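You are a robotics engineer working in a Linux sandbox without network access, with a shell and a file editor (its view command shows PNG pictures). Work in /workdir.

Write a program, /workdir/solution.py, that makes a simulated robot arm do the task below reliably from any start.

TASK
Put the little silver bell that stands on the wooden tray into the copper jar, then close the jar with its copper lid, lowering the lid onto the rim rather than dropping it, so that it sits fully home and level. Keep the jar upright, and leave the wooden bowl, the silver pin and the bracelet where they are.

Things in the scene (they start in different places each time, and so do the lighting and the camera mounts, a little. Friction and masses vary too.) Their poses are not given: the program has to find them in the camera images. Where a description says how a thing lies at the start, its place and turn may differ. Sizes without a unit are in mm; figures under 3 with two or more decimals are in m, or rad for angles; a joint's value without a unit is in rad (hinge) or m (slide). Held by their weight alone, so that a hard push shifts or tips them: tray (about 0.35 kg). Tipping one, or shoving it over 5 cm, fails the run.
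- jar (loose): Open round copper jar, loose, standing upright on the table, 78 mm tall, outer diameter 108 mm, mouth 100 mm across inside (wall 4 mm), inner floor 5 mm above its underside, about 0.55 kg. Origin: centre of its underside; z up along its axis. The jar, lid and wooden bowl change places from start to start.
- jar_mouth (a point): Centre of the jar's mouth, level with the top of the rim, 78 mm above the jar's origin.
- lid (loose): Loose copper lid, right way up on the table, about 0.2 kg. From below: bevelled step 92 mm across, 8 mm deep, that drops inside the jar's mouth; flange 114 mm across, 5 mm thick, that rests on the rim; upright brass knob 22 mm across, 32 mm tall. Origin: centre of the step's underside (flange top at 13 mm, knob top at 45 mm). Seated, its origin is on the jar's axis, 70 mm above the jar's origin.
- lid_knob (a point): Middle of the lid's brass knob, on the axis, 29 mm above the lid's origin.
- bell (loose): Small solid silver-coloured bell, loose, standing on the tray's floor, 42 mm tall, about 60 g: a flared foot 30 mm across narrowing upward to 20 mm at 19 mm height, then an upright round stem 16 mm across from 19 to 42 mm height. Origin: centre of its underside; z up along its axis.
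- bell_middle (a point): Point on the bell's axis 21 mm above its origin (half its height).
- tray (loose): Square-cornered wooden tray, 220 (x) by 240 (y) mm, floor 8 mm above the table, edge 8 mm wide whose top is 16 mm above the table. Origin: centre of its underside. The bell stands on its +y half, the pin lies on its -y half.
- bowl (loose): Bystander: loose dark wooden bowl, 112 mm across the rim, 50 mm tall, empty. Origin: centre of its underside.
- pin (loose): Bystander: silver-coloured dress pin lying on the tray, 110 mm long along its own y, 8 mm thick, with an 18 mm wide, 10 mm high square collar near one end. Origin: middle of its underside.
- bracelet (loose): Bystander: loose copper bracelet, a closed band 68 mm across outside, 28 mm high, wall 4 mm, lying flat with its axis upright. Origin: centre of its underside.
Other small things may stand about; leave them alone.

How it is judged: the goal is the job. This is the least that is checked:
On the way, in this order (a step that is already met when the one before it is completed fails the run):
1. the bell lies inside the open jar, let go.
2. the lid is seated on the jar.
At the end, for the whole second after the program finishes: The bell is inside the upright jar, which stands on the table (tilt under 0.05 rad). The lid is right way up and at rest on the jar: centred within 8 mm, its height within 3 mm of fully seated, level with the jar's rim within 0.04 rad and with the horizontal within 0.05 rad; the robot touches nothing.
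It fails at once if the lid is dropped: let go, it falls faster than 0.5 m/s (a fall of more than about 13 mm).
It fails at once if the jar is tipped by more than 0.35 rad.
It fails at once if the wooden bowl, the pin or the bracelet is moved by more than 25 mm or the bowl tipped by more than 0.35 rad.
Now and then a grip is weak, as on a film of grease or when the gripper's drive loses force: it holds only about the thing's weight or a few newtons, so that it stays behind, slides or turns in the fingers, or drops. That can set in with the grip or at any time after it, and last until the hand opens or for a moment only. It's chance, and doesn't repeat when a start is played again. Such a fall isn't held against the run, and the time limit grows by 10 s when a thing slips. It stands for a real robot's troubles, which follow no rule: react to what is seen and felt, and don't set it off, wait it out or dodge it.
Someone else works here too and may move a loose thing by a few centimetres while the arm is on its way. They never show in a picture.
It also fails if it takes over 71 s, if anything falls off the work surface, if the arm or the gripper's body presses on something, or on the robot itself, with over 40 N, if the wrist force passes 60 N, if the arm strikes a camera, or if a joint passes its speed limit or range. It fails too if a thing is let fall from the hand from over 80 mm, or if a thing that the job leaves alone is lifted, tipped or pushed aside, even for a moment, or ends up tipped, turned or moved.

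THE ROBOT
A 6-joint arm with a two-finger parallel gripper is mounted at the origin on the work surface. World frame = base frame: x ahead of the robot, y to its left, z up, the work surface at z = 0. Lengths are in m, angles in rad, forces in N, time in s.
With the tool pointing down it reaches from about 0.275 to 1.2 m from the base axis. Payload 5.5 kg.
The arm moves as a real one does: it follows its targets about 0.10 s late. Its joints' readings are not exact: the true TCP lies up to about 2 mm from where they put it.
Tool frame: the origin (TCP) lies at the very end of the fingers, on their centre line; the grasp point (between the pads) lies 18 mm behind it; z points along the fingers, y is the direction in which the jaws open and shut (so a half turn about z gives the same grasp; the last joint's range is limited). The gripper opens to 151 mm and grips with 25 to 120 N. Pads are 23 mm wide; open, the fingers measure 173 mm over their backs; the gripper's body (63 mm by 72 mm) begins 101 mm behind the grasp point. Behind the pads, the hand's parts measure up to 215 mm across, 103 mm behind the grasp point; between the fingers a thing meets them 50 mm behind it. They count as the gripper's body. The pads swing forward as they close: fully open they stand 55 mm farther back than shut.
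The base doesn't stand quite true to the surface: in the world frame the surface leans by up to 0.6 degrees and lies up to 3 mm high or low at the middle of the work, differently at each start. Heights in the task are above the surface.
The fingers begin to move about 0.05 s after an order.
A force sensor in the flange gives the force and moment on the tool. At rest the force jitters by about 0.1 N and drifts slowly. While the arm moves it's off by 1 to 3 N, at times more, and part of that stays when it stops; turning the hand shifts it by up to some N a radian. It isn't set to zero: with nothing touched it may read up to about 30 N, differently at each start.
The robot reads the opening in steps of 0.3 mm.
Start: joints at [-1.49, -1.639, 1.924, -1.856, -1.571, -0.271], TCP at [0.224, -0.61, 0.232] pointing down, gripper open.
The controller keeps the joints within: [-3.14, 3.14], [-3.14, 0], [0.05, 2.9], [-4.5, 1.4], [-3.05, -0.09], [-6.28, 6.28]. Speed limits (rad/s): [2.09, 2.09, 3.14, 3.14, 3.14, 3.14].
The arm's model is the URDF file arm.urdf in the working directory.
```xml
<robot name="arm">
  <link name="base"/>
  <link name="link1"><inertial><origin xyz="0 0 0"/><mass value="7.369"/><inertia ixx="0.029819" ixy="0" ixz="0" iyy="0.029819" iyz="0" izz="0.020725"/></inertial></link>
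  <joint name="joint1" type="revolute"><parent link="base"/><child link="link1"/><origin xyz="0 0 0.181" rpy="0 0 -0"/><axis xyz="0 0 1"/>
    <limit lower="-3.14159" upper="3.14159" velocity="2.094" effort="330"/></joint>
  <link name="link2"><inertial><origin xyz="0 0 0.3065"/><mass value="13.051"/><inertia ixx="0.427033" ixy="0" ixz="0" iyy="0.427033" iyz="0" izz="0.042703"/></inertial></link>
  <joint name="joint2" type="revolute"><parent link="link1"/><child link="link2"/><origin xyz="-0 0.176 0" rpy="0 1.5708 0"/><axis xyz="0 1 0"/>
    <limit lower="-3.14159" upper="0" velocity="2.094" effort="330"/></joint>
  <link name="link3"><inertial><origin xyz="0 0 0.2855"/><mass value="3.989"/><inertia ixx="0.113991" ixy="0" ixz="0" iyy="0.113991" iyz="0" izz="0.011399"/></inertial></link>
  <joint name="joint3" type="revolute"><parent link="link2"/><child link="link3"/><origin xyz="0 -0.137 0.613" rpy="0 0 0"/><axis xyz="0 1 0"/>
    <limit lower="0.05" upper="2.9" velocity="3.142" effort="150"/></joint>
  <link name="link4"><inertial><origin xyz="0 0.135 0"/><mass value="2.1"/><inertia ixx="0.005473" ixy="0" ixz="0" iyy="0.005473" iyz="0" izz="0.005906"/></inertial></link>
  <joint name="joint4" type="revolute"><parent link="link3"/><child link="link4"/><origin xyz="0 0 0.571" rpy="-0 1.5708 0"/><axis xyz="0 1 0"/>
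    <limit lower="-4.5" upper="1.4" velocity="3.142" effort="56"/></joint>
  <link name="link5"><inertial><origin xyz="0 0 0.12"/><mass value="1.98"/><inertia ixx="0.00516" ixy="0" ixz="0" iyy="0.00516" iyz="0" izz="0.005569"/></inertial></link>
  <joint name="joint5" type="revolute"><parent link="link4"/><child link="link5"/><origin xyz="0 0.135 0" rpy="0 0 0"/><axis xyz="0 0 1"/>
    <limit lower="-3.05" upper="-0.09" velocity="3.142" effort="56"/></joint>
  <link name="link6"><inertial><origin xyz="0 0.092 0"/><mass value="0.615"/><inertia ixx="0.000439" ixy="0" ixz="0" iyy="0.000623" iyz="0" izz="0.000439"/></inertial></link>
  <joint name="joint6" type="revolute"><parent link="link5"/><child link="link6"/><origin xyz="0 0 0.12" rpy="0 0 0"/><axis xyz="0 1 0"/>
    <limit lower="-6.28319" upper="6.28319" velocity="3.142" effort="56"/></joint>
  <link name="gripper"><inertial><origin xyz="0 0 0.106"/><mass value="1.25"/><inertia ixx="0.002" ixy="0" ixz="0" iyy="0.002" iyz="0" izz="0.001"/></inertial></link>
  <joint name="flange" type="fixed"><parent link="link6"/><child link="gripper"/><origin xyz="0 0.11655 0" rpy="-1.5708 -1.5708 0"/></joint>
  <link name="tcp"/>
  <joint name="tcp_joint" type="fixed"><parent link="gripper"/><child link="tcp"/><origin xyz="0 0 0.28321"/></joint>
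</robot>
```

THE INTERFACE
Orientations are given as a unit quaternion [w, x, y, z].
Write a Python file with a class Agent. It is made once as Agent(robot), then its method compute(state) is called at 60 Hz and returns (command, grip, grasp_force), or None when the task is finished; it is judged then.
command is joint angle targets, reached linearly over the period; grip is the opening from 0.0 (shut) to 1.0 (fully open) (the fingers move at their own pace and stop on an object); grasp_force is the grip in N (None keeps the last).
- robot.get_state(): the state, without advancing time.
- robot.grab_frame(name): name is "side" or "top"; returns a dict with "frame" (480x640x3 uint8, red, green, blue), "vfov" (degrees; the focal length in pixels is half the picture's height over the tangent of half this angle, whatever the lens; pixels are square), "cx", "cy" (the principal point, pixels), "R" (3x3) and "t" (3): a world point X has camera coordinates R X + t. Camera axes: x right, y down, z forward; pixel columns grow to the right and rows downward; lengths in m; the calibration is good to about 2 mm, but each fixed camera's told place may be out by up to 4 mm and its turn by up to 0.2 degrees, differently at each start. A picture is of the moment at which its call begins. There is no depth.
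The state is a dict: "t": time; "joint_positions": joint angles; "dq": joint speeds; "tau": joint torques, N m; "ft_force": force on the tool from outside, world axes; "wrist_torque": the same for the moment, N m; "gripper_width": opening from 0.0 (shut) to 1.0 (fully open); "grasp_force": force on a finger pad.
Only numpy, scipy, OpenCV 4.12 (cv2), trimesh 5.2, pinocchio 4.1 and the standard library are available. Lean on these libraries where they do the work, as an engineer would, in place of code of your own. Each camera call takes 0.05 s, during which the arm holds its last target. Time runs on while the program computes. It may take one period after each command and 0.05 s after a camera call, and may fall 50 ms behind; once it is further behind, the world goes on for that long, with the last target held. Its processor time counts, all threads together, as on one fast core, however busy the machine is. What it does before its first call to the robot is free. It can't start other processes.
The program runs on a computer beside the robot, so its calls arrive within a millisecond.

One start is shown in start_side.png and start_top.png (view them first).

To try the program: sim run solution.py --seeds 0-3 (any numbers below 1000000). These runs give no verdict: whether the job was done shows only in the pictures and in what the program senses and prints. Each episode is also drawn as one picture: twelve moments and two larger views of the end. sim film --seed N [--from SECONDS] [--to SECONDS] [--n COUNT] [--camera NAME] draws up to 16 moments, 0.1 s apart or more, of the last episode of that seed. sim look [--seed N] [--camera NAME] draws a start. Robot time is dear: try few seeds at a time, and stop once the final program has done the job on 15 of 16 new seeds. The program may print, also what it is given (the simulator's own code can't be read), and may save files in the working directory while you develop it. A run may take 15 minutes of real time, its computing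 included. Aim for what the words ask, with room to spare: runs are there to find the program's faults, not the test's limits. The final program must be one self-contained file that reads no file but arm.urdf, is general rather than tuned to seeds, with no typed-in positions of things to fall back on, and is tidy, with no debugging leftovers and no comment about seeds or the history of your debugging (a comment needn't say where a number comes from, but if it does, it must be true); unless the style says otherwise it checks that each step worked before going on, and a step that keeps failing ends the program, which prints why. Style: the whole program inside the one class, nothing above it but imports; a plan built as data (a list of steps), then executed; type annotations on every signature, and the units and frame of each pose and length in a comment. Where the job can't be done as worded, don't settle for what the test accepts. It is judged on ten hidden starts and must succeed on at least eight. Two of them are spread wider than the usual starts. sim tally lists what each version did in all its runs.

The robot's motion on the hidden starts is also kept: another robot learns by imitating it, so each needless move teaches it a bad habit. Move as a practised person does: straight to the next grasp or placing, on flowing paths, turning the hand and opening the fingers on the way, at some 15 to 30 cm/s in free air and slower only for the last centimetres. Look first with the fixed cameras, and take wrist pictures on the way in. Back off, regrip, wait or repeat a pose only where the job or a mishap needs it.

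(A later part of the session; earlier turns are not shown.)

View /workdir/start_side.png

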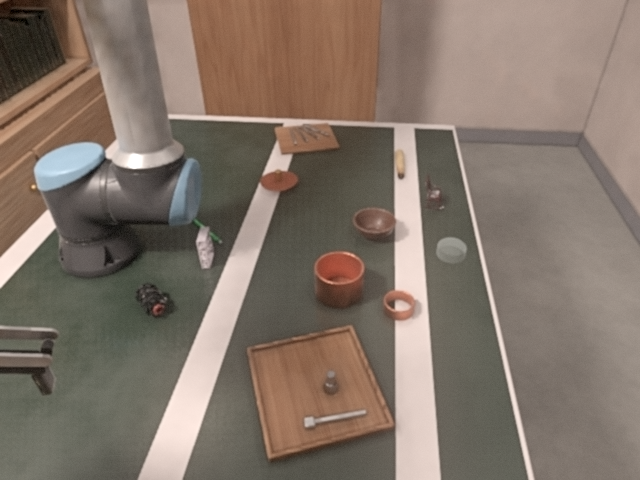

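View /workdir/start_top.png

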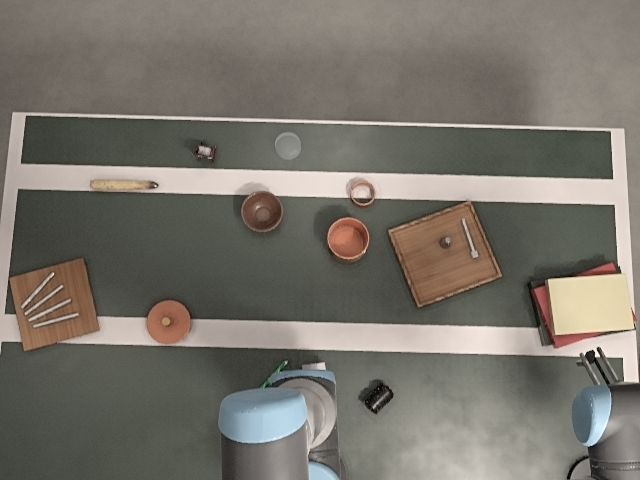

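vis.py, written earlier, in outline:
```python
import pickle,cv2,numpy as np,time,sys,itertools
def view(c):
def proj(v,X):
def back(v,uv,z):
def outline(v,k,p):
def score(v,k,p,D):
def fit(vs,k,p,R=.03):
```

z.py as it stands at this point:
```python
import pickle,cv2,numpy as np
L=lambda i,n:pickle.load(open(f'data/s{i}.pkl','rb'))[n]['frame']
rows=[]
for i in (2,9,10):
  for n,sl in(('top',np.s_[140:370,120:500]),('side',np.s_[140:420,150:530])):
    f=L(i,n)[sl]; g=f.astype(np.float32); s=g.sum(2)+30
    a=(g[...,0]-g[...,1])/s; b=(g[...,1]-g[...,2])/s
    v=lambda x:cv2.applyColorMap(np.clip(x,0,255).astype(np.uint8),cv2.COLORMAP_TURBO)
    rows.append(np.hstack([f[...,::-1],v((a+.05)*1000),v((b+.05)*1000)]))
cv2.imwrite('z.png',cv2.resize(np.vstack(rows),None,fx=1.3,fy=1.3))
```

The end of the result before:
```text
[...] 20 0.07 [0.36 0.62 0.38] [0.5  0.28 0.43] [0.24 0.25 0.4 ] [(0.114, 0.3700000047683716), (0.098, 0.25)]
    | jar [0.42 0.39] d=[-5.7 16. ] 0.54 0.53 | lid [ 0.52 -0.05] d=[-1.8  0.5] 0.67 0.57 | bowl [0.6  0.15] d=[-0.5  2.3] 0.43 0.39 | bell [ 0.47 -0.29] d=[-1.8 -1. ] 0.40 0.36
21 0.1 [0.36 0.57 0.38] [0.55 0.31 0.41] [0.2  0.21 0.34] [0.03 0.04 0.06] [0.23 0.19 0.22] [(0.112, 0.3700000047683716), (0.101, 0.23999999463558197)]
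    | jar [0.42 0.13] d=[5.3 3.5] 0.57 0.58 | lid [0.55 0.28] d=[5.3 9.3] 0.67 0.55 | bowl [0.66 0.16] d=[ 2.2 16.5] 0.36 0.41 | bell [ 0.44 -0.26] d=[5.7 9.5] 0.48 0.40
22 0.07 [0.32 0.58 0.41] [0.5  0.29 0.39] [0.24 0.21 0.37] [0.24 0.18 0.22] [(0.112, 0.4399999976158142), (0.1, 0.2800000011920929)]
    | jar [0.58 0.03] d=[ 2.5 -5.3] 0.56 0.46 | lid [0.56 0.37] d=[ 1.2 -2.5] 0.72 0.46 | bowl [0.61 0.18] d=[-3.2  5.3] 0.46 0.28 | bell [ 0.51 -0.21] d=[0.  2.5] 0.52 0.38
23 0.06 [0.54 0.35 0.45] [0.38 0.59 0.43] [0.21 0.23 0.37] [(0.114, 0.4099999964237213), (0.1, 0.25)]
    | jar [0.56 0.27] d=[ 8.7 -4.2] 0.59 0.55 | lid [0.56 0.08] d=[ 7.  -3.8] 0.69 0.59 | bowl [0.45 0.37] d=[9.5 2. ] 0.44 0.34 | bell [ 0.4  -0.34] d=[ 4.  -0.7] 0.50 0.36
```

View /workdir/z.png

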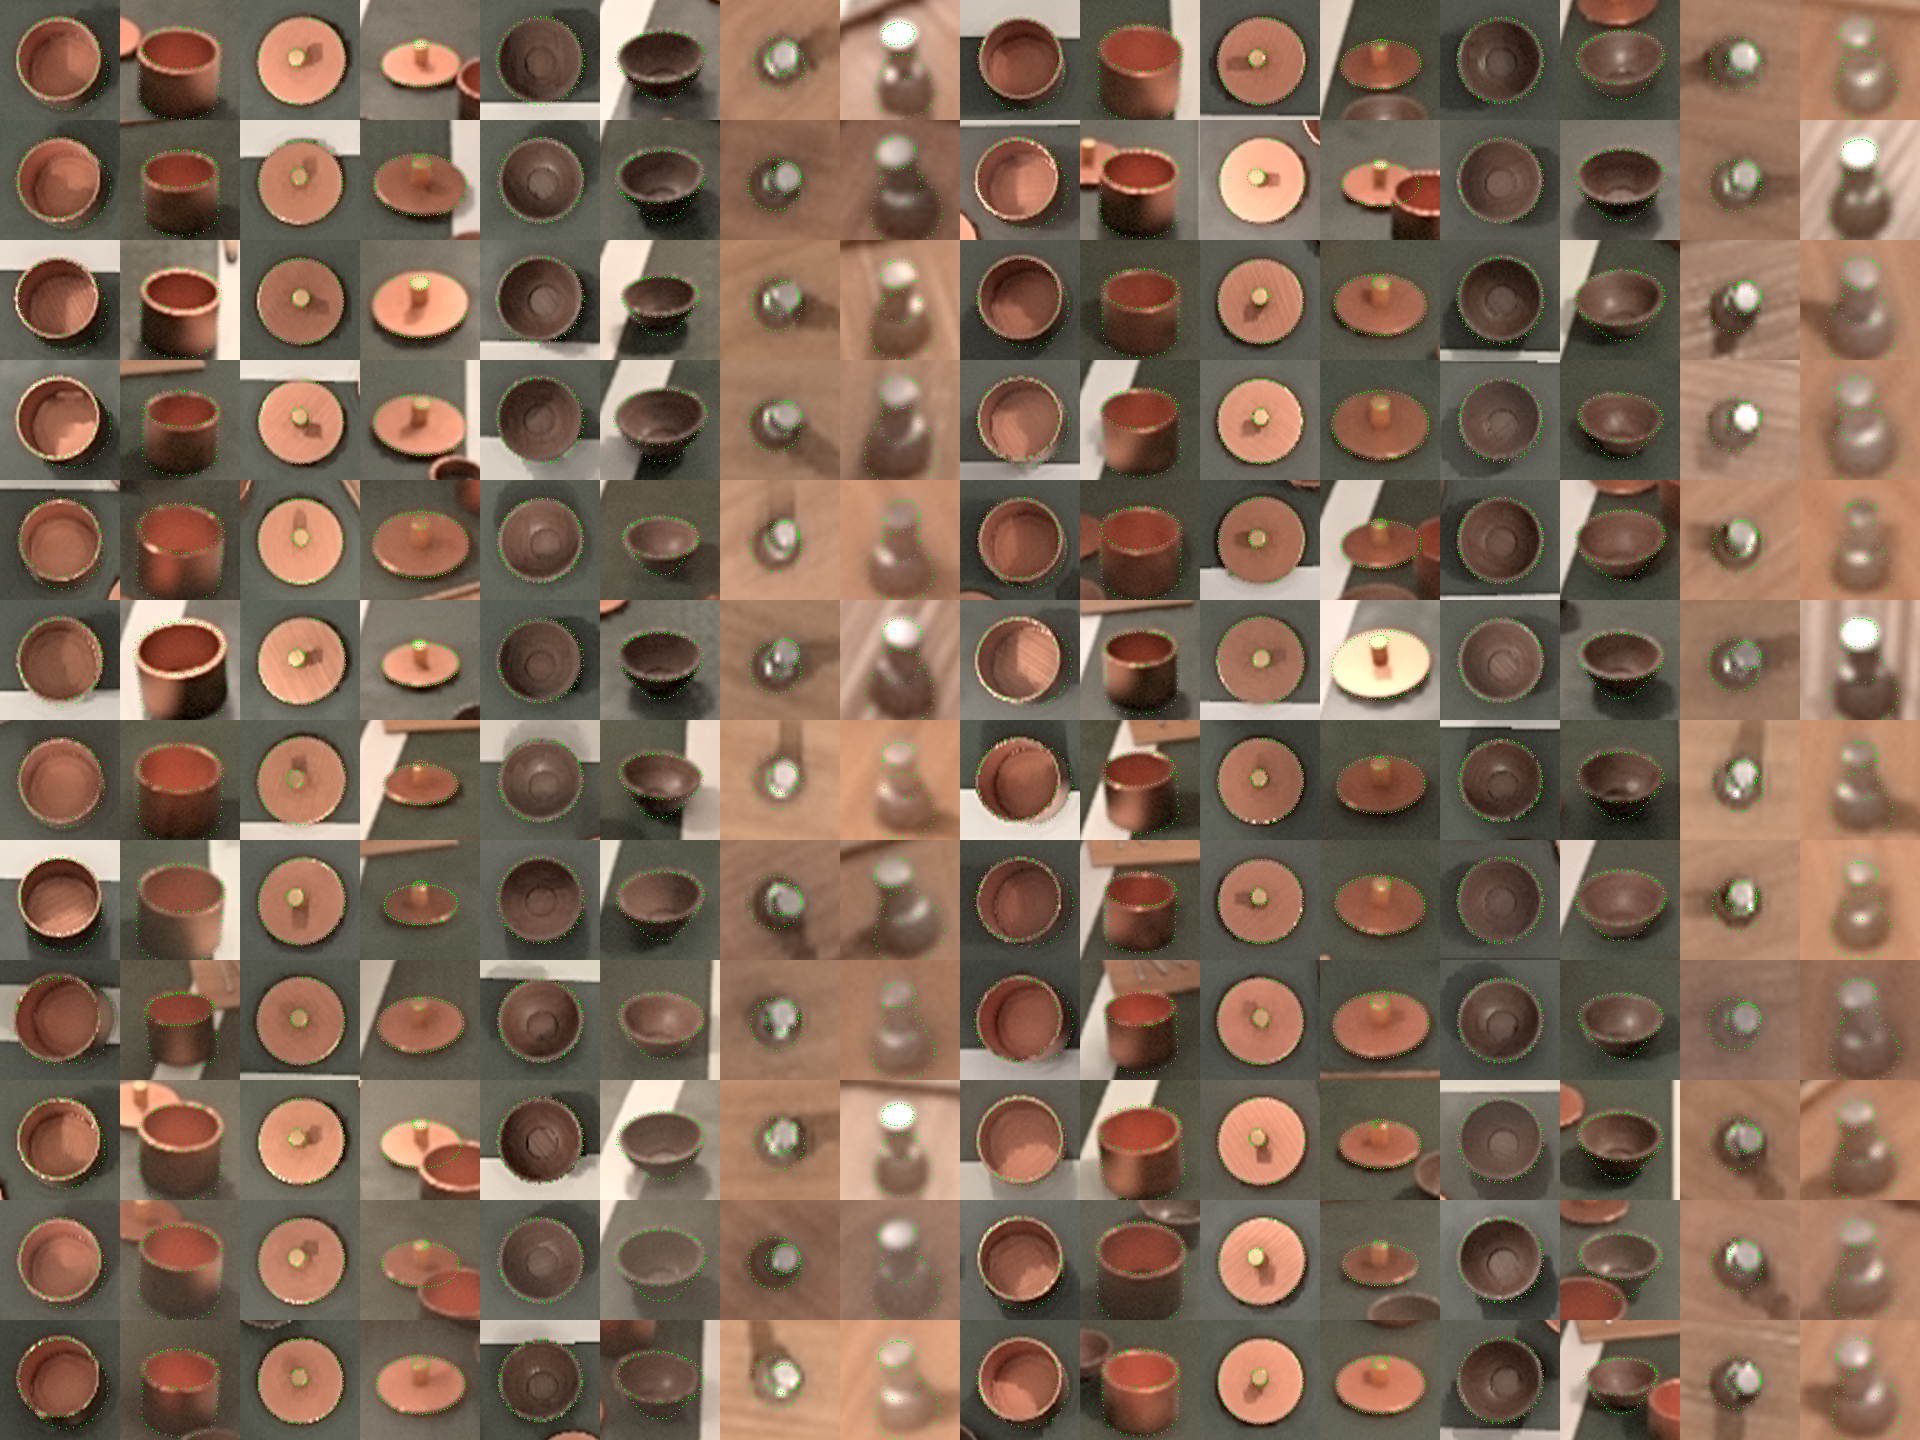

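```bash
cd /workdir; (sed '/^if __name__/,$d' vis.py; cat <<'E'
import pinocchio as pin
class Agent:
    def __init__(s,r):
        s.r=r; s.m=pin.buildModelFromUrdf('arm.urdf'); s.d=s.m.createData(); s.f=s.m.getFrameId('tcp'); s.g=s.run(); s.log=[]; s.fr={}; s.w=1.; s.F=40; s.tag=''
    def fk(s,q): pin.framesForwardKinematics(s.m,s.d,q); return s.d.oMf[s.f].copy()
    def ik(s):
        T=pin.SE3(pin.rpy.rpyToMatrix(np.pi,0,s.yaw),s.p)
        for _ in range(3): s.q=s.q+np.linalg.solve(pin.computeFrameJacobian(s.m,s.d,s.q,s.f),pin.log(s.fk(s.q).actInv(T)).vector)
    def compute(s,st):
        s.st=st
        try: next(s.g)
        except StopIteration:
            pickle.dump((s.log,s.fr),open('data/ex.pkl','wb')); return None
        s.ik(); s.log.append(np.r_[st['t'],s.p,s.fk(st['joint_positions']).translation,st['ft_force'],st['wrist_torque'],st['gripper_width']*151,st['grasp_force']])
        return s.q,s.w,s.F
    def snap(s,n):
        s.fr[n]=({c:s.r.grab_frame(c) for c in('top','side')},s.fk(s.st['joint_positions']).homogeneous,s.st); print(n,s.st['t'],s.st['gripper_width']*151)
    def mv(s,p,T,yaw=None,pic=False):
        a,y=s.p.copy(),s.yaw; n=int(T*60)
        for i in range(1,n+1):
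            u=i/n;u=u*u*(3-2*u); s.p=a+(p-a)*u
            if yaw is not None: s.yaw=y+(yaw-y)*u
            if pic and i==n//2: s.r.grab_frame('side')
            yield
        for i in range(15): yield
    def touch(s,z):
        f0=s.st['ft_force'][2]
        while s.p[2]>z and s.st['ft_force'][2]-f0<3: s.p=s.p-[0,0,.012/60]; yield
        print('touch',s.st['t'],s.p,s.fk(s.st['joint_positions']).translation)
        s.p[2]=s.fk(s.st['joint_positions']).translation[2]
        yield from s.mv(s.p,.2)
    def run(s):
        s.q=s.st['joint_positions'].copy(); M=s.fk(s.q); s.p=M.translation.copy(); s.yaw=np.arctan2(M.rotation[1,0],M.rotation[0,0]); print(M,s.yaw)
        s.snap('start'); T,S=[view(s.fr['start'][0][c]) for c in('top','side')]
        res=survey(T,S)[0]; P={k:(fit([T],k,v[0],.012)[0]+fit([S],k,v[0],.012)[0])/2 for k,v in res.items()}; print(P)
        Z=lambda k,z:np.r_[P[k][:2],z]
        s.w=.4
        yield from s.mv(Z('bell',.09),2,np.pi/2*np.sign(s.yaw),True); s.snap('overbell')
        yield from s.mv(Z('bell',.032),.7); s.snap('atbell'); s.w=0
        yield from s.mv(s.p,.7); yield from s.mv(Z('bell',.13),.7); s.snap('bellup')
        yield from s.mv(Z('jar',.13),1.8); s.snap('overjar')
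        yield from s.mv(Z('jar',.06),.8); yield from s.touch(.02); s.snap('injar'); s.w=24/151
        yield from s.mv(s.p,.3); yield from s.mv(Z('jar',.11),.8); s.snap('outjar'); s.w=.4
        yield from s.mv(Z('lid',.10),1.3); s.snap('overlid')
        yield from s.mv(Z('lid',.021),.8); s.w=0; yield from s.mv(s.p,.7); s.snap('atlid')
        yield from s.mv(Z('lid',.125),.8); yield from s.mv(Z('jar',.125),1.3); s.snap('lidover')
        yield from s.mv(Z('jar',.108),.4); yield from s.touch(.08); s.snap('lidon'); s.w=.4
        yield from s.mv(s.p,.4); yield from s.mv(Z('jar',.17),.8); s.snap('end'); yield
E
) > ex.py; sim run ex.py --seeds 3; cat > z.py <<'E'
from vis import *
log,fr=pickle.load(open('data/ex.pkl','rb')); t=[]
for n,(c,M,st) in fr.items():
    for k in('side','top'):
        v=view(c[k]); u=proj(v,M[:3,3]); z=2.6 if k=='side' else 1.3
        im=cv2.warpAffine(v['rgb'],np.array([[z,0,160-z*u[0]],[0,z,220-z*u[1]]]),(320,380),flags=cv2.INTER_CUBIC)[...,::-1].copy()
        cv2.circle(im,(160,220),2,(0,255,0)); cv2.putText(im,n,(5,370),0,.6,(0,255,255)); t.append(im)
cv2.imwrite('z.png',np.vstack([np.hstack(t[i:i+6]) for i in range(0,24,6)]))
E
python3 z.py; python3 -c "import matplotlib"
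```

View /workdir/z.png

```text
seed 3: ran (24.86 s, 0.16 s of it while the program computed)
  peaks (forces smoothed over 0.04 s; joint_speed as a share of its limit): {'wrist_N': 9.62, 'joint_speed': 0.48}; upsets: ['jar was moved 25 mm at 6.8 s']
  printed:
      R =
        0.344594    -0.938752  1.05069e-05
       -0.938752    -0.344594  6.43107e-06
    -2.41656e-06 -1.20795e-05           -1
      p =  0.223988 -0.610207  0.232009
     -1.2189898318465966
    start 0.0 151.07610079575596
    {'lid': array([0.67104931, 0.06481474, 0.        ]), 'jar': array([0.5322044 , 0.33581684, 0.        ]), 'bowl': array([0.41478081, 0.02203257, 0.        ]), 'bell': array([ 0.5647932 , -0.31775914,  0.008     ])}
    overbell 2.5583 60.277838196286474
    atbell 3.6083 60.277838196286474
    bellup 5.6083 11.953832891246684
    overjar 7.7583 11.953832891246684
    touch 11.025 [0.5322044  0.33581684 0.0346    ] [0.532207   0.33582135 0.03574533]
    injar 11.475 11.953832891246684
    outjar 13.175 23.907665782493368
    overlid 14.825 60.277838196286474
    atlid 16.925 18.820928381962865
    lidover 19.625 18.820928381962865
    touch 21.1917 [0.5322044  0.33581684 0.0982    ] [0.53201869 0.33578455 0.09914762]
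    lidon 21.6417 18.820928381962865
    end 23.4417 60.277838196286474
seed 3 drawn, picture: /workdir/pics/film_29_3.png
1 run
Traceback (most recent call last):
  File "<string>", line 1, in <module>
    import matplotlib
ModuleNotFoundError: No module named 'matplotlib'
```

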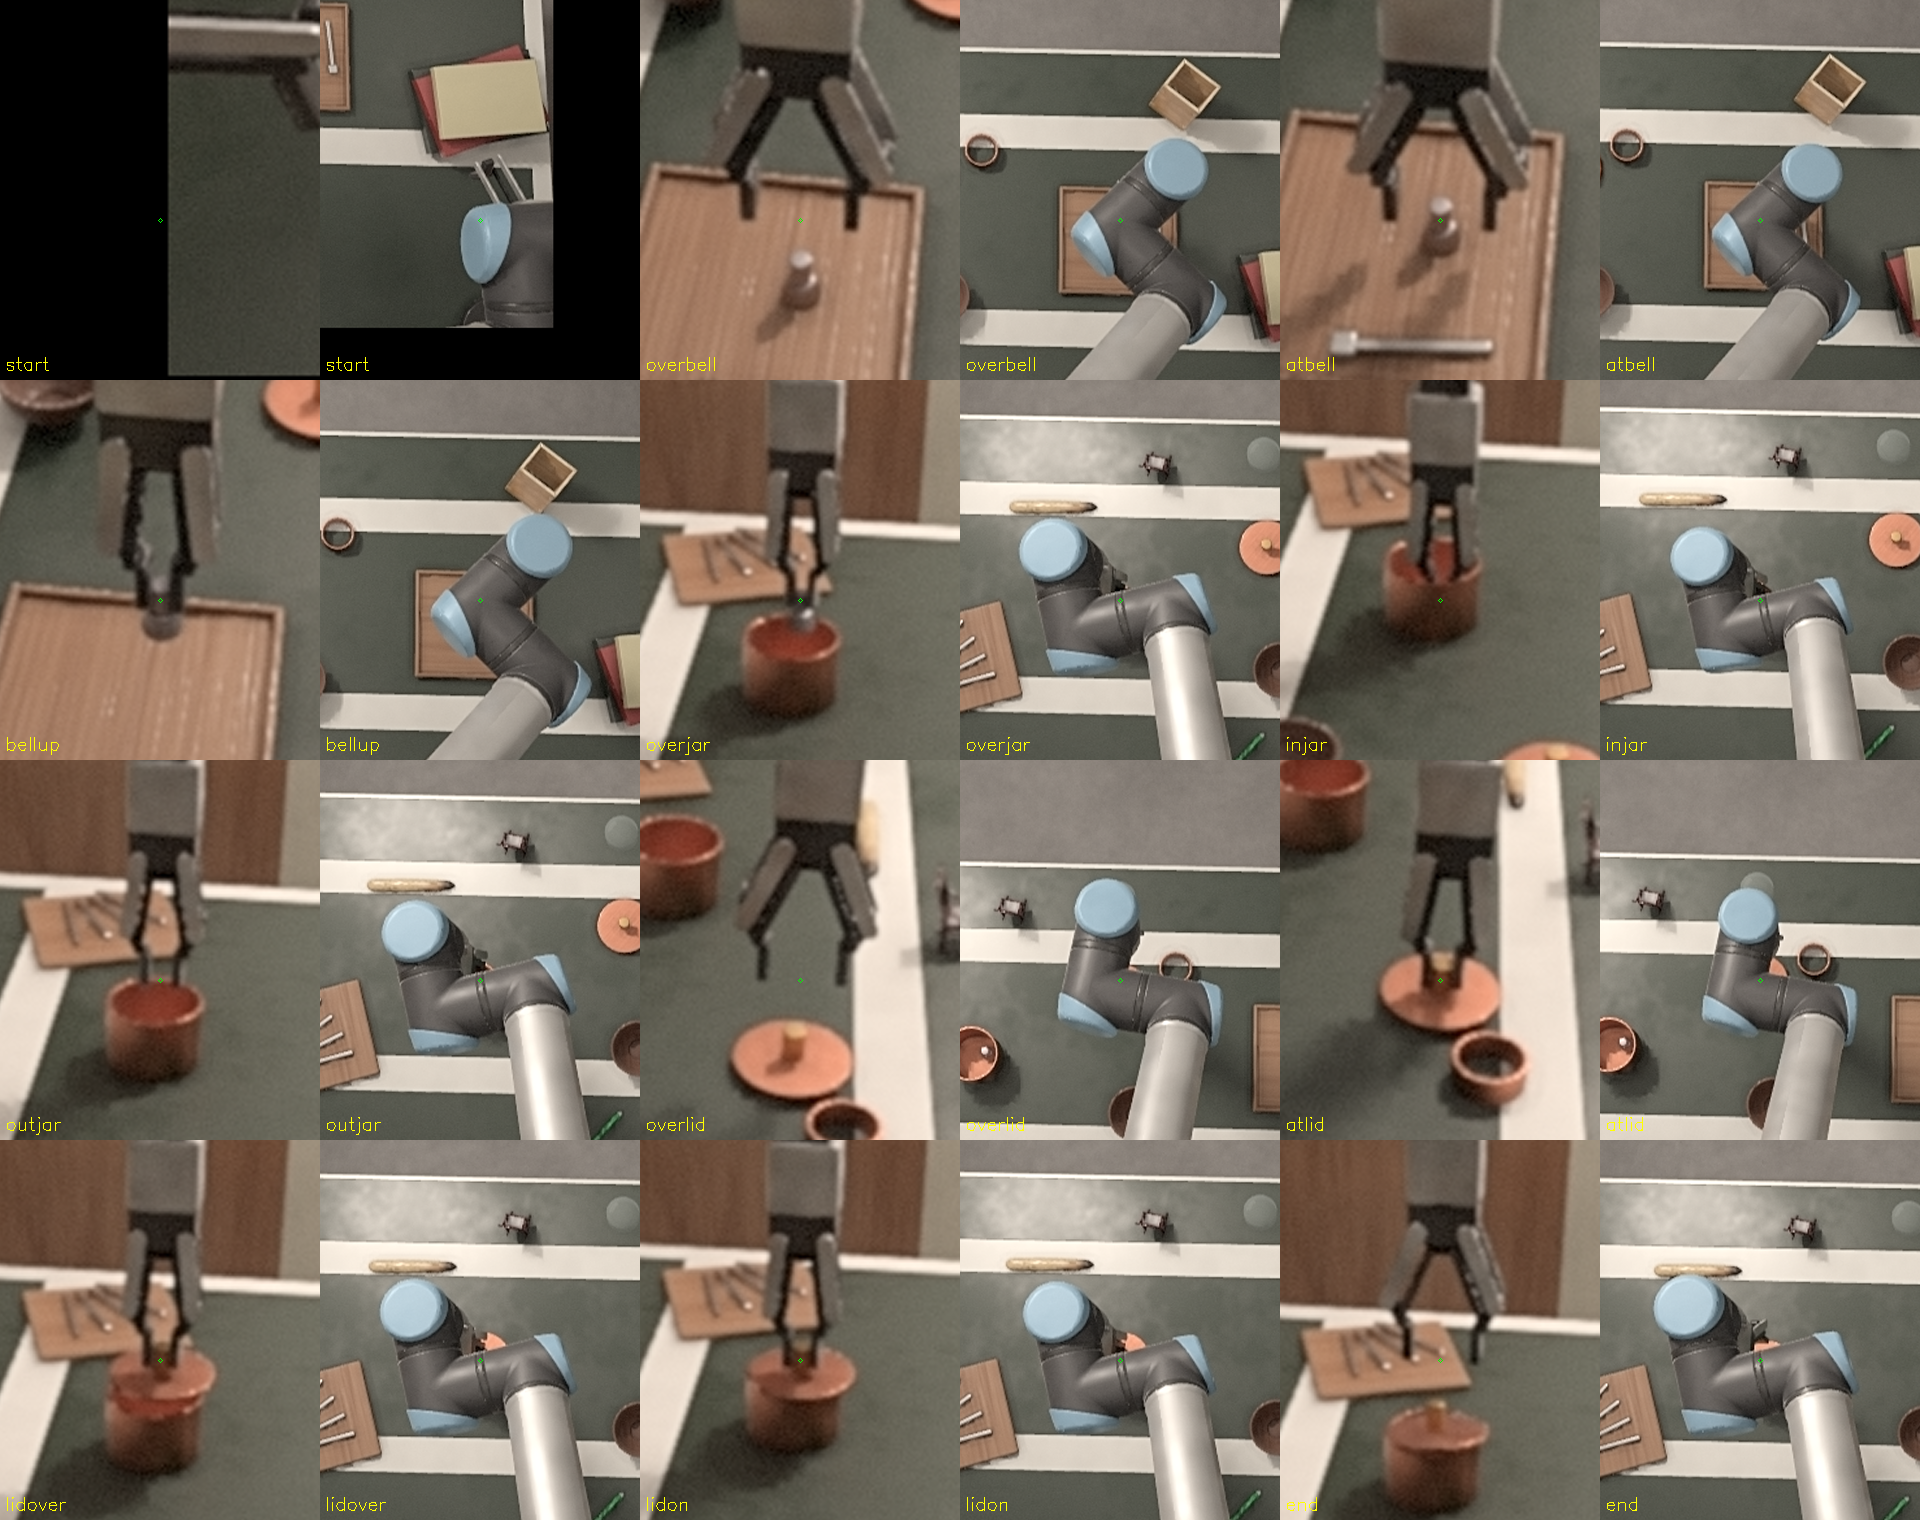

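```bash
cd /workdir; cp data/ex.pkl data/ex3.pkl; cat > l.py <<'E'
import pickle,numpy as np
np.set_printoptions(precision=2,suppress=True,linewidth=200,threshold=100000)
L=np.array(pickle.load(open('data/ex.pkl','rb'))[0]); L[:,1:7]*=1e3
for a,b,k in((.3,1.1,5),(1.15,1.6,1),(3.7,5.6,4),(6,10.8,20),(10.9,11.9,3),(16,18,6),(21.1,22.2,3)):
    print(L[(L[:,0]>a)&(L[:,0]<b)][::k][:,[0,1,4,3,6,7,8,9,10,11,13,14]])
E
python3 l.py
```

```text
[[  0.31 225.1  224.   231.55 232.01   7.39  -0.01   0.63  -0.01  -0.09 151.08   0.  ]
 [  0.39 229.45 224.78 229.73 231.71   6.66  -0.66   0.55  -0.12   0.03 142.94   0.  ]
 [  0.47 236.82 228.11 226.66 230.35   6.29  -2.11   0.92  -0.13   0.05 132.26   0.  ]
 [  0.56 246.91 234.46 222.46 227.7    6.1   -0.93   1.53  -0.13   0.04 118.78   0.  ]
 [  0.64 259.43 243.63 217.24 223.76   7.02  -0.42   1.38  -0.09   0.02 103.52   0.  ]
 [  0.72 274.08 255.37 211.14 218.97   6.61   0.02   0.25  -0.11   0.01  86.47   0.  ]
 [  0.81 290.56 269.34 204.27 213.18   6.8   -0.3   -1.23  -0.09  -0.01  72.49   0.  ]
 [  0.89 308.58 285.21 196.76 206.56   6.81   1.08   0.    -0.06  -0.02  60.79   0.  ]
 [  0.97 327.85 302.74 188.73 199.27   7.28  -0.17  -0.29  -0.06  -0.03  60.28   0.  ]
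 [  1.06 348.06 321.61 180.31 191.41   7.25   0.13  -1.    -0.04  -0.05  60.28   0.  ]]
[[  1.16 373.14 345.6  169.86 181.45   7.75   0.2   -0.05  -0.04  -0.06  60.28   0.  ]
 [  1.18 377.38 349.69 168.09 179.72   7.56  -0.62   0.6   -0.04  -0.05  60.28   0.  ]
 [  1.19 381.62 353.84 166.33 178.01   7.31  -1.5   -0.19  -0.03  -0.06  60.28   0.  ]
 [  1.21 385.87 358.   164.55 176.28   7.22  -0.89  -0.16  -0.03  -0.06  60.28   0.  ]
 [  1.23 390.13 362.17 162.78 174.52   6.91  -1.     0.29  -0.02  -0.07  60.28   0.  ]
 [  1.24 394.39 366.35 161.   172.79   7.61  -0.12   1.9   -0.02  -0.08  60.28   0.  ]
 [  1.31 398.65 381.85 159.23 166.27  13.05   3.61  -1.23   0.74  -1.01  60.28   0.  ]
 [  1.32 402.91 384.32 157.46 165.08  10.63   3.03  -1.05   0.66  -0.66  60.28   0.  ]
 [  1.34 407.16 386.49 155.68 164.07   6.17  -1.08   1.05  -0.05   0.17  60.28   0.  ]
 [  1.36 411.41 388.82 153.91 163.15   4.57  -3.36   1.99  -0.31   0.36  60.28   0.  ]
 [  1.38 415.64 391.5  152.15 162.13   4.43  -3.01   2.55  -0.4    0.35  60.28   0.  ]
 [  1.39 419.87 394.57 150.39 161.01   4.49  -2.76   2.64  -0.36   0.29  60.28   0.  ]
 [  1.41 424.08 397.96 148.64 159.68   6.45  -2.68   0.67  -0.31   0.2   60.28   0.  ]
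 [  1.43 428.27 401.6  146.89 158.23   7.05  -1.84   2.13  -0.23   0.12  60.28   0.  ]
 [  1.44 432.44 405.42 145.15 156.68   7.74  -1.42   1.7   -0.17   0.06  60.28   0.  ]
 [  1.46 436.6  409.34 143.42 155.03   8.26  -1.42   0.88  -0.12   0.01  60.28   0.  ]
 [  1.48 440.73 413.37 141.7  153.34   8.27  -1.03   0.54  -0.09  -0.02  60.28   0.  ]
 [  1.49 444.83 417.44 139.99 151.62   7.57  -0.57  -0.88  -0.05  -0.04  60.28   0.  ]
 [  1.51 448.9  421.55 138.29 149.87   6.57  -1.63  -0.88  -0.04  -0.08  60.28   0.  ]
 [  1.52 452.95 425.67 136.6  148.06   6.53  -2.14  -0.06  -0.02  -0.09  60.28   0.  ]
 [  1.54 456.96 429.8  134.93 146.32   7.19  -2.81  -0.84  -0.    -0.09  60.28   0.  ]
 [  1.56 460.94 433.93 133.28 144.6    7.03  -1.93  -0.44   0.02  -0.1   60.28   0.  ]
 [  1.57 464.87 438.05 131.64 142.89   6.91  -1.35   0.89   0.01  -0.11  60.28   0.  ]
 [  1.59 468.77 442.15 130.01 141.19   6.9   -2.04   1.89   0.02  -0.12  60.28   0.  ]]
[[  3.73 564.79 564.79  32.    31.98   7.62  -0.61   0.56  -0.02  -0.09  60.28   0.  ]
 [  3.79 564.79 564.79  32.    32.01   7.78  -0.88   0.34  -0.02  -0.1   56.72   0.  ]
 [  3.86 564.79 564.79  32.    32.     7.34  -0.68   0.42  -0.01  -0.09  46.03   0.  ]
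 [  3.92 564.79 564.79  32.    32.     7.74  -0.66   0.49  -0.02  -0.09  35.35   0.  ]
 [  3.99 564.79 564.8   32.    32.     7.7   -0.82   0.17  -0.02  -0.1   24.67   0.  ]
 [  4.06 564.79 564.78  32.    32.     6.06   0.23  10.39   0.37   0.27  14.24  15.93]
 [  4.12 564.79 565.1   32.    32.41   6.84  -0.2    6.05   0.19   0.07  11.95  40.65]
 [  4.19 564.79 565.11  32.    32.43   6.87  -0.14   5.99   0.18   0.06  11.95  40.68]
 [  4.26 564.79 565.1   32.    32.42   6.92  -0.24   6.06   0.17   0.06  11.95  40.68]
 [  4.33 564.79 565.11  32.    32.42   6.79  -0.4    6.11   0.17   0.06  11.95  40.68]
 [  4.39 564.79 565.11  32.    32.42   6.94  -0.4    6.15   0.17   0.07  11.95  40.68]
 [  4.46 564.79 565.11  32.    32.42   6.64  -0.27   5.97   0.17   0.06  11.95  40.68]
 [  4.53 564.79 565.09  32.    32.4    6.9   -0.5    6.29   0.17   0.06  11.95  40.68]
 [  4.59 564.79 565.11  32.    32.41   6.99  -0.38   6.11   0.17   0.06  11.95  40.68]
 [  4.66 564.79 565.11  32.16  32.43   6.81  -0.29   6.07   0.17   0.06  11.95  40.68]
 [  4.72 564.79 565.09  35.84  32.47   8.11  -0.87   2.22  -0.08  -0.36  11.95  40.25]
 [  4.79 564.79 564.66  43.57  33.69   7.51  -0.65  -2.03   0.01  -0.08  11.95  40.22]
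 [  4.86 564.79 564.42  54.35  38.56   7.7   -0.01  -2.54  -0.01  -0.08  11.95  40.22]
 [  4.92 564.79 564.43  67.17  47.16   8.23  -0.64  -2.87  -0.01  -0.1   11.95  40.23]
 [  4.99 564.79 564.53  81.    58.54   7.06  -0.8   -1.62  -0.01  -0.1   11.95  40.23]
 [  5.06 564.79 564.66  94.83  71.67   8.33  -1.    -0.62  -0.02  -0.11  11.95  40.23]
 [  5.12 564.79 564.76 107.65  85.49   8.39  -1.2   -0.48  -0.01  -0.11  11.95  40.23]
 [  5.19 564.79 564.87 118.43  98.96   7.67  -0.57   0.79  -0.01  -0.1   11.95  40.23]
 [  5.26 564.79 564.97 126.16 111.12   8.64  -1.66   0.71  -0.01  -0.1   11.95  40.23]
 [  5.33 564.79 565.05 129.84 120.89   8.22  -1.29   1.16  -0.    -0.1   11.95  40.24]
 [  5.39 564.79 565.14 130.   127.28   7.78  -0.74   1.72  -0.01  -0.1   11.95  40.24]
 [  5.46 564.79 565.13 130.   129.79   7.87  -0.8    0.58  -0.02  -0.1   11.95  40.24]
 [  5.53 564.79 564.94 130.   130.13   8.02  -0.8   -0.39  -0.    -0.09  11.95  40.23]
 [  5.59 564.79 564.83 130.   130.05   7.88  -0.72  -0.45  -0.    -0.1   11.95  40.23]]
[[  6.01 562.12 563.59 130.   129.91   6.72  -2.92  -0.99  -0.34  -0.11  11.95  40.23]
 [  6.34 555.11 558.12 130.   130.02   7.06  -1.55  -0.87  -0.19  -0.1   11.95  40.23]
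 [  6.67 546.24 549.88 130.   130.06   7.79   0.82  -0.31  -0.03  -0.09  11.95  40.23]
 [  7.01 537.99 541.03 130.   130.1    9.5   -0.4   -0.69   0.12  -0.08  11.95  40.23]
 [  7.34 532.85 534.21 130.   130.02   7.49  -0.17   0.28   0.27  -0.08  11.95  40.23]
 [  7.67 532.2  532.11 130.   129.93   7.82  -0.86  -0.04   0.02  -0.1   11.95  40.23]
 [  8.11 532.2  532.44 111.85 122.82   7.93  -1.08   1.55  -0.02  -0.09  11.95  40.23]
 [  8.44 532.2  532.18  70.94  83.56   7.95  -0.7    0.2   -0.03  -0.09  11.95  40.23]
 [  8.78 532.2  531.91  60.    59.97   7.47  -0.3   -0.25  -0.02  -0.08  11.95  40.23]
 [  9.11 532.2  532.18  57.4   58.71   7.76  -0.31  -0.12  -0.03  -0.09  11.95  40.23]
 [  9.44 532.2  532.17  53.4   54.7    7.37  -0.7    0.04  -0.03  -0.09  11.95  40.23]
 [  9.78 532.2  532.17  49.4   50.69   7.59  -0.67   0.38  -0.02  -0.1   11.95  40.23]
 [ 10.11 532.2  532.15  45.4   46.68   7.67  -0.37  -0.13  -0.03  -0.08  11.95  40.23]
 [ 10.44 532.2  532.17  41.4   42.7    7.1   -0.91  -0.37  -0.01  -0.08  11.95  40.23]
 [ 10.78 532.2  532.17  37.4   38.7    7.51  -0.65  -0.41  -0.03  -0.08  11.95  40.23]]
[[ 10.91 532.2  532.17  35.8   37.1    7.72  -0.84   0.26  -0.03  -0.09  11.95  40.23]
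 [ 10.96 532.2  532.17  35.2   36.49   7.47  -0.63   0.23  -0.02  -0.08  11.95  40.23]
 [ 11.01 532.2  532.18  34.6   35.89   7.43  -0.62   2.51  -0.1    0.01  11.95  40.29]
 [ 11.06 532.2  532.39  35.75  35.54   5.13  -1.3   10.54  -0.43   0.53  11.95  41.02]
 [ 11.11 532.2  532.5   35.75  35.66   6.83  -0.96   4.11  -0.15   0.12  11.95  40.74]
 [ 11.16 532.2  532.42  35.75  35.82   7.64  -0.72   2.2   -0.07  -0.11  11.95  40.58]
 [ 11.21 532.2  532.41  35.75  35.87   8.03  -0.63   1.77  -0.03  -0.18  11.95  40.53]
 [ 11.26 532.2  532.38  35.75  35.89   7.99  -0.75   1.68  -0.02  -0.2   11.95  40.52]
 [ 11.31 532.2  532.38  35.75  35.9    8.02  -0.61   1.65  -0.02  -0.21  11.95  40.52]
 [ 11.36 532.2  532.38  35.75  35.89   7.9   -0.68   1.6   -0.01  -0.21  11.95  40.51]
 [ 11.41 532.2  532.37  35.75  35.89   8.05  -0.52   1.76  -0.01  -0.21  11.95  40.51]
 [ 11.46 532.2  532.37  35.75  35.88   8.01  -0.82   1.62  -0.    -0.21  11.95  40.51]
 [ 11.61 532.2  532.38  35.75  35.89   7.95  -0.6    1.78  -0.01  -0.21  11.95  40.51]
 [ 11.66 532.2  532.31  35.75  35.84   6.7   -0.74   0.81   0.     0.35  15.77   3.17]
 [ 11.71 532.2  532.04  35.75  35.67   7.28  -0.35   0.34   0.02   0.    23.14   0.1 ]
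 [ 11.76 532.2  532.15  35.75  35.72   7.67  -0.77   0.22  -0.02  -0.09  23.91   0.01]
 [ 11.81 532.2  532.17  35.75  35.72   7.52  -0.67   0.11  -0.02  -0.07  23.91   0.01]
 [ 11.86 532.2  532.19  35.75  35.74   7.68  -0.87   0.17  -0.02  -0.07  23.91   0.01]]
[[ 16.01 671.05 671.03  21.    20.97   8.08  -0.75   0.71  -0.03  -0.09  60.28   0.  ]
 [ 16.11 671.05 671.06  21.    21.     7.81  -0.92   0.38  -0.03  -0.1   48.83   0.  ]
 [ 16.21 671.05 671.05  21.    21.     8.    -0.93   0.47  -0.03  -0.1   32.81   0.  ]
 [ 16.31 671.05 671.39  21.    21.35  10.87  -0.99   2.95  -0.09  -0.94  18.82  40.42]
 [ 16.41 671.05 671.5   21.    21.4    7.82  -0.79   4.98   0.07  -0.17  18.82  41.13]
 [ 16.51 671.05 671.51  21.    21.4    8.03  -0.83   4.71   0.07  -0.18  18.82  41.13]
 [ 16.61 671.05 671.51  21.    21.41   7.99  -0.54   4.87   0.06  -0.19  18.82  41.13]
 [ 16.71 671.05 671.5   21.    21.4    7.86  -0.79   4.95   0.07  -0.17  18.82  41.13]
 [ 16.81 671.05 671.5   21.    21.39   7.86  -0.73   4.96   0.07  -0.18  18.82  41.13]
 [ 16.91 671.05 671.5   21.    21.4    8.16  -0.61   4.84   0.07  -0.19  18.82  41.13]
 [ 17.11 671.05 671.39  25.47  21.52   8.93  -0.86  -0.74  -0.05  -0.38  18.82  40.45]
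 [ 17.21 671.05 670.47  37.25  24.94   8.25  -0.87  -3.99  -0.01  -0.08  18.82  40.25]
 [ 17.31 671.05 670.42  53.91  35.67   8.09  -0.9   -4.36  -0.02  -0.1   18.82  40.25]
 [ 17.41 671.05 670.6   73.    51.73   7.91  -1.36  -3.56  -0.02  -0.1   18.82  40.25]
 [ 17.51 671.05 670.76  92.09  70.53   7.87  -0.86  -3.69  -0.01  -0.12  18.82  40.25]
 [ 17.61 671.05 670.94 108.75  89.64   7.08  -0.03  -1.55  -0.02  -0.1   18.82  40.26]
 [ 17.71 671.05 671.08 120.53 106.57   9.04  -0.03  -0.76  -0.02  -0.1   18.82  40.27]
 [ 17.81 671.05 671.21 125.   118.93   7.56  -0.12  -0.56  -0.02  -0.09  18.82  40.27]
 [ 17.91 671.05 671.3  125.   124.39   7.42  -0.52  -1.63  -0.01  -0.12  18.82  40.28]]
[[ 21.11 532.2  531.99  99.   100.1    7.6   -0.59  -1.88  -0.03  -0.1   18.82  40.27]
 [ 21.16 532.2  531.97  98.4   99.48   7.92  -0.63  -1.89  -0.03  -0.09  18.82  40.27]
 [ 21.21 532.2  532.12  99.15  99.06   6.15  -0.76   7.52  -0.08   0.52  18.82  41.51]
 [ 21.26 532.2  532.43  99.15  99.1    6.59  -1.21   5.24  -0.29   0.21  18.82  41.18]
 [ 21.31 532.2  532.42  99.15  99.22   8.3   -0.96   1.13  -0.12  -0.39  18.82  40.64]
 [ 21.36 532.2  532.36  99.15  99.23   8.12  -0.64   0.79  -0.05  -0.37  18.82  40.6 ]
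 [ 21.41 532.2  532.35  99.15  99.23   8.29  -0.88   0.55  -0.04  -0.38  18.82  40.6 ]
 [ 21.46 532.2  532.32  99.15  99.22   8.29  -0.88   0.92  -0.04  -0.4   18.82  40.6 ]
 [ 21.51 532.2  532.32  99.15  99.23   8.31  -0.77   0.73  -0.02  -0.4   18.82  40.6 ]
 [ 21.56 532.2  532.32  99.15  99.23   8.26  -0.59   0.8   -0.03  -0.39  18.82  40.6 ]
 [ 21.61 532.2  532.32  99.15  99.24   8.18  -0.88   0.72  -0.04  -0.41  18.82  40.61]
 [ 21.76 532.2  532.32  99.15  99.23   8.26  -0.78   0.79  -0.04  -0.39  18.82  40.61]
 [ 21.81 532.2  532.31  99.15  99.22   7.63  -0.65  -0.91   0.03   0.01  20.6   18.11]
 [ 21.86 532.2  532.17  99.15  99.11   7.81  -0.64   0.61  -0.02  -0.07  27.98   0.  ]
 [ 21.91 532.2  532.19  99.15  99.14   7.88  -0.6    0.66  -0.02  -0.08  35.86   0.  ]
 [ 21.96 532.2  532.21  99.15  99.14   7.59  -0.87   0.53  -0.03  -0.08  44.     0.  ]
 [ 22.01 532.2  532.21  99.15  99.14   7.82  -0.79   1.06  -0.03  -0.09  51.88   0.  ]
 [ 22.06 532.2  532.19  99.15  99.14   7.59  -0.81   0.59  -0.02  -0.09  59.51   0.  ]
 [ 22.11 532.2  532.21  99.15  99.15   8.09  -0.9    0.76  -0.02  -0.09  60.28   0.  ]
 [ 22.16 532.2  532.21  99.15  99.15   7.66  -0.72   0.47  -0.02  -0.09  60.28   0.  ]]
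```

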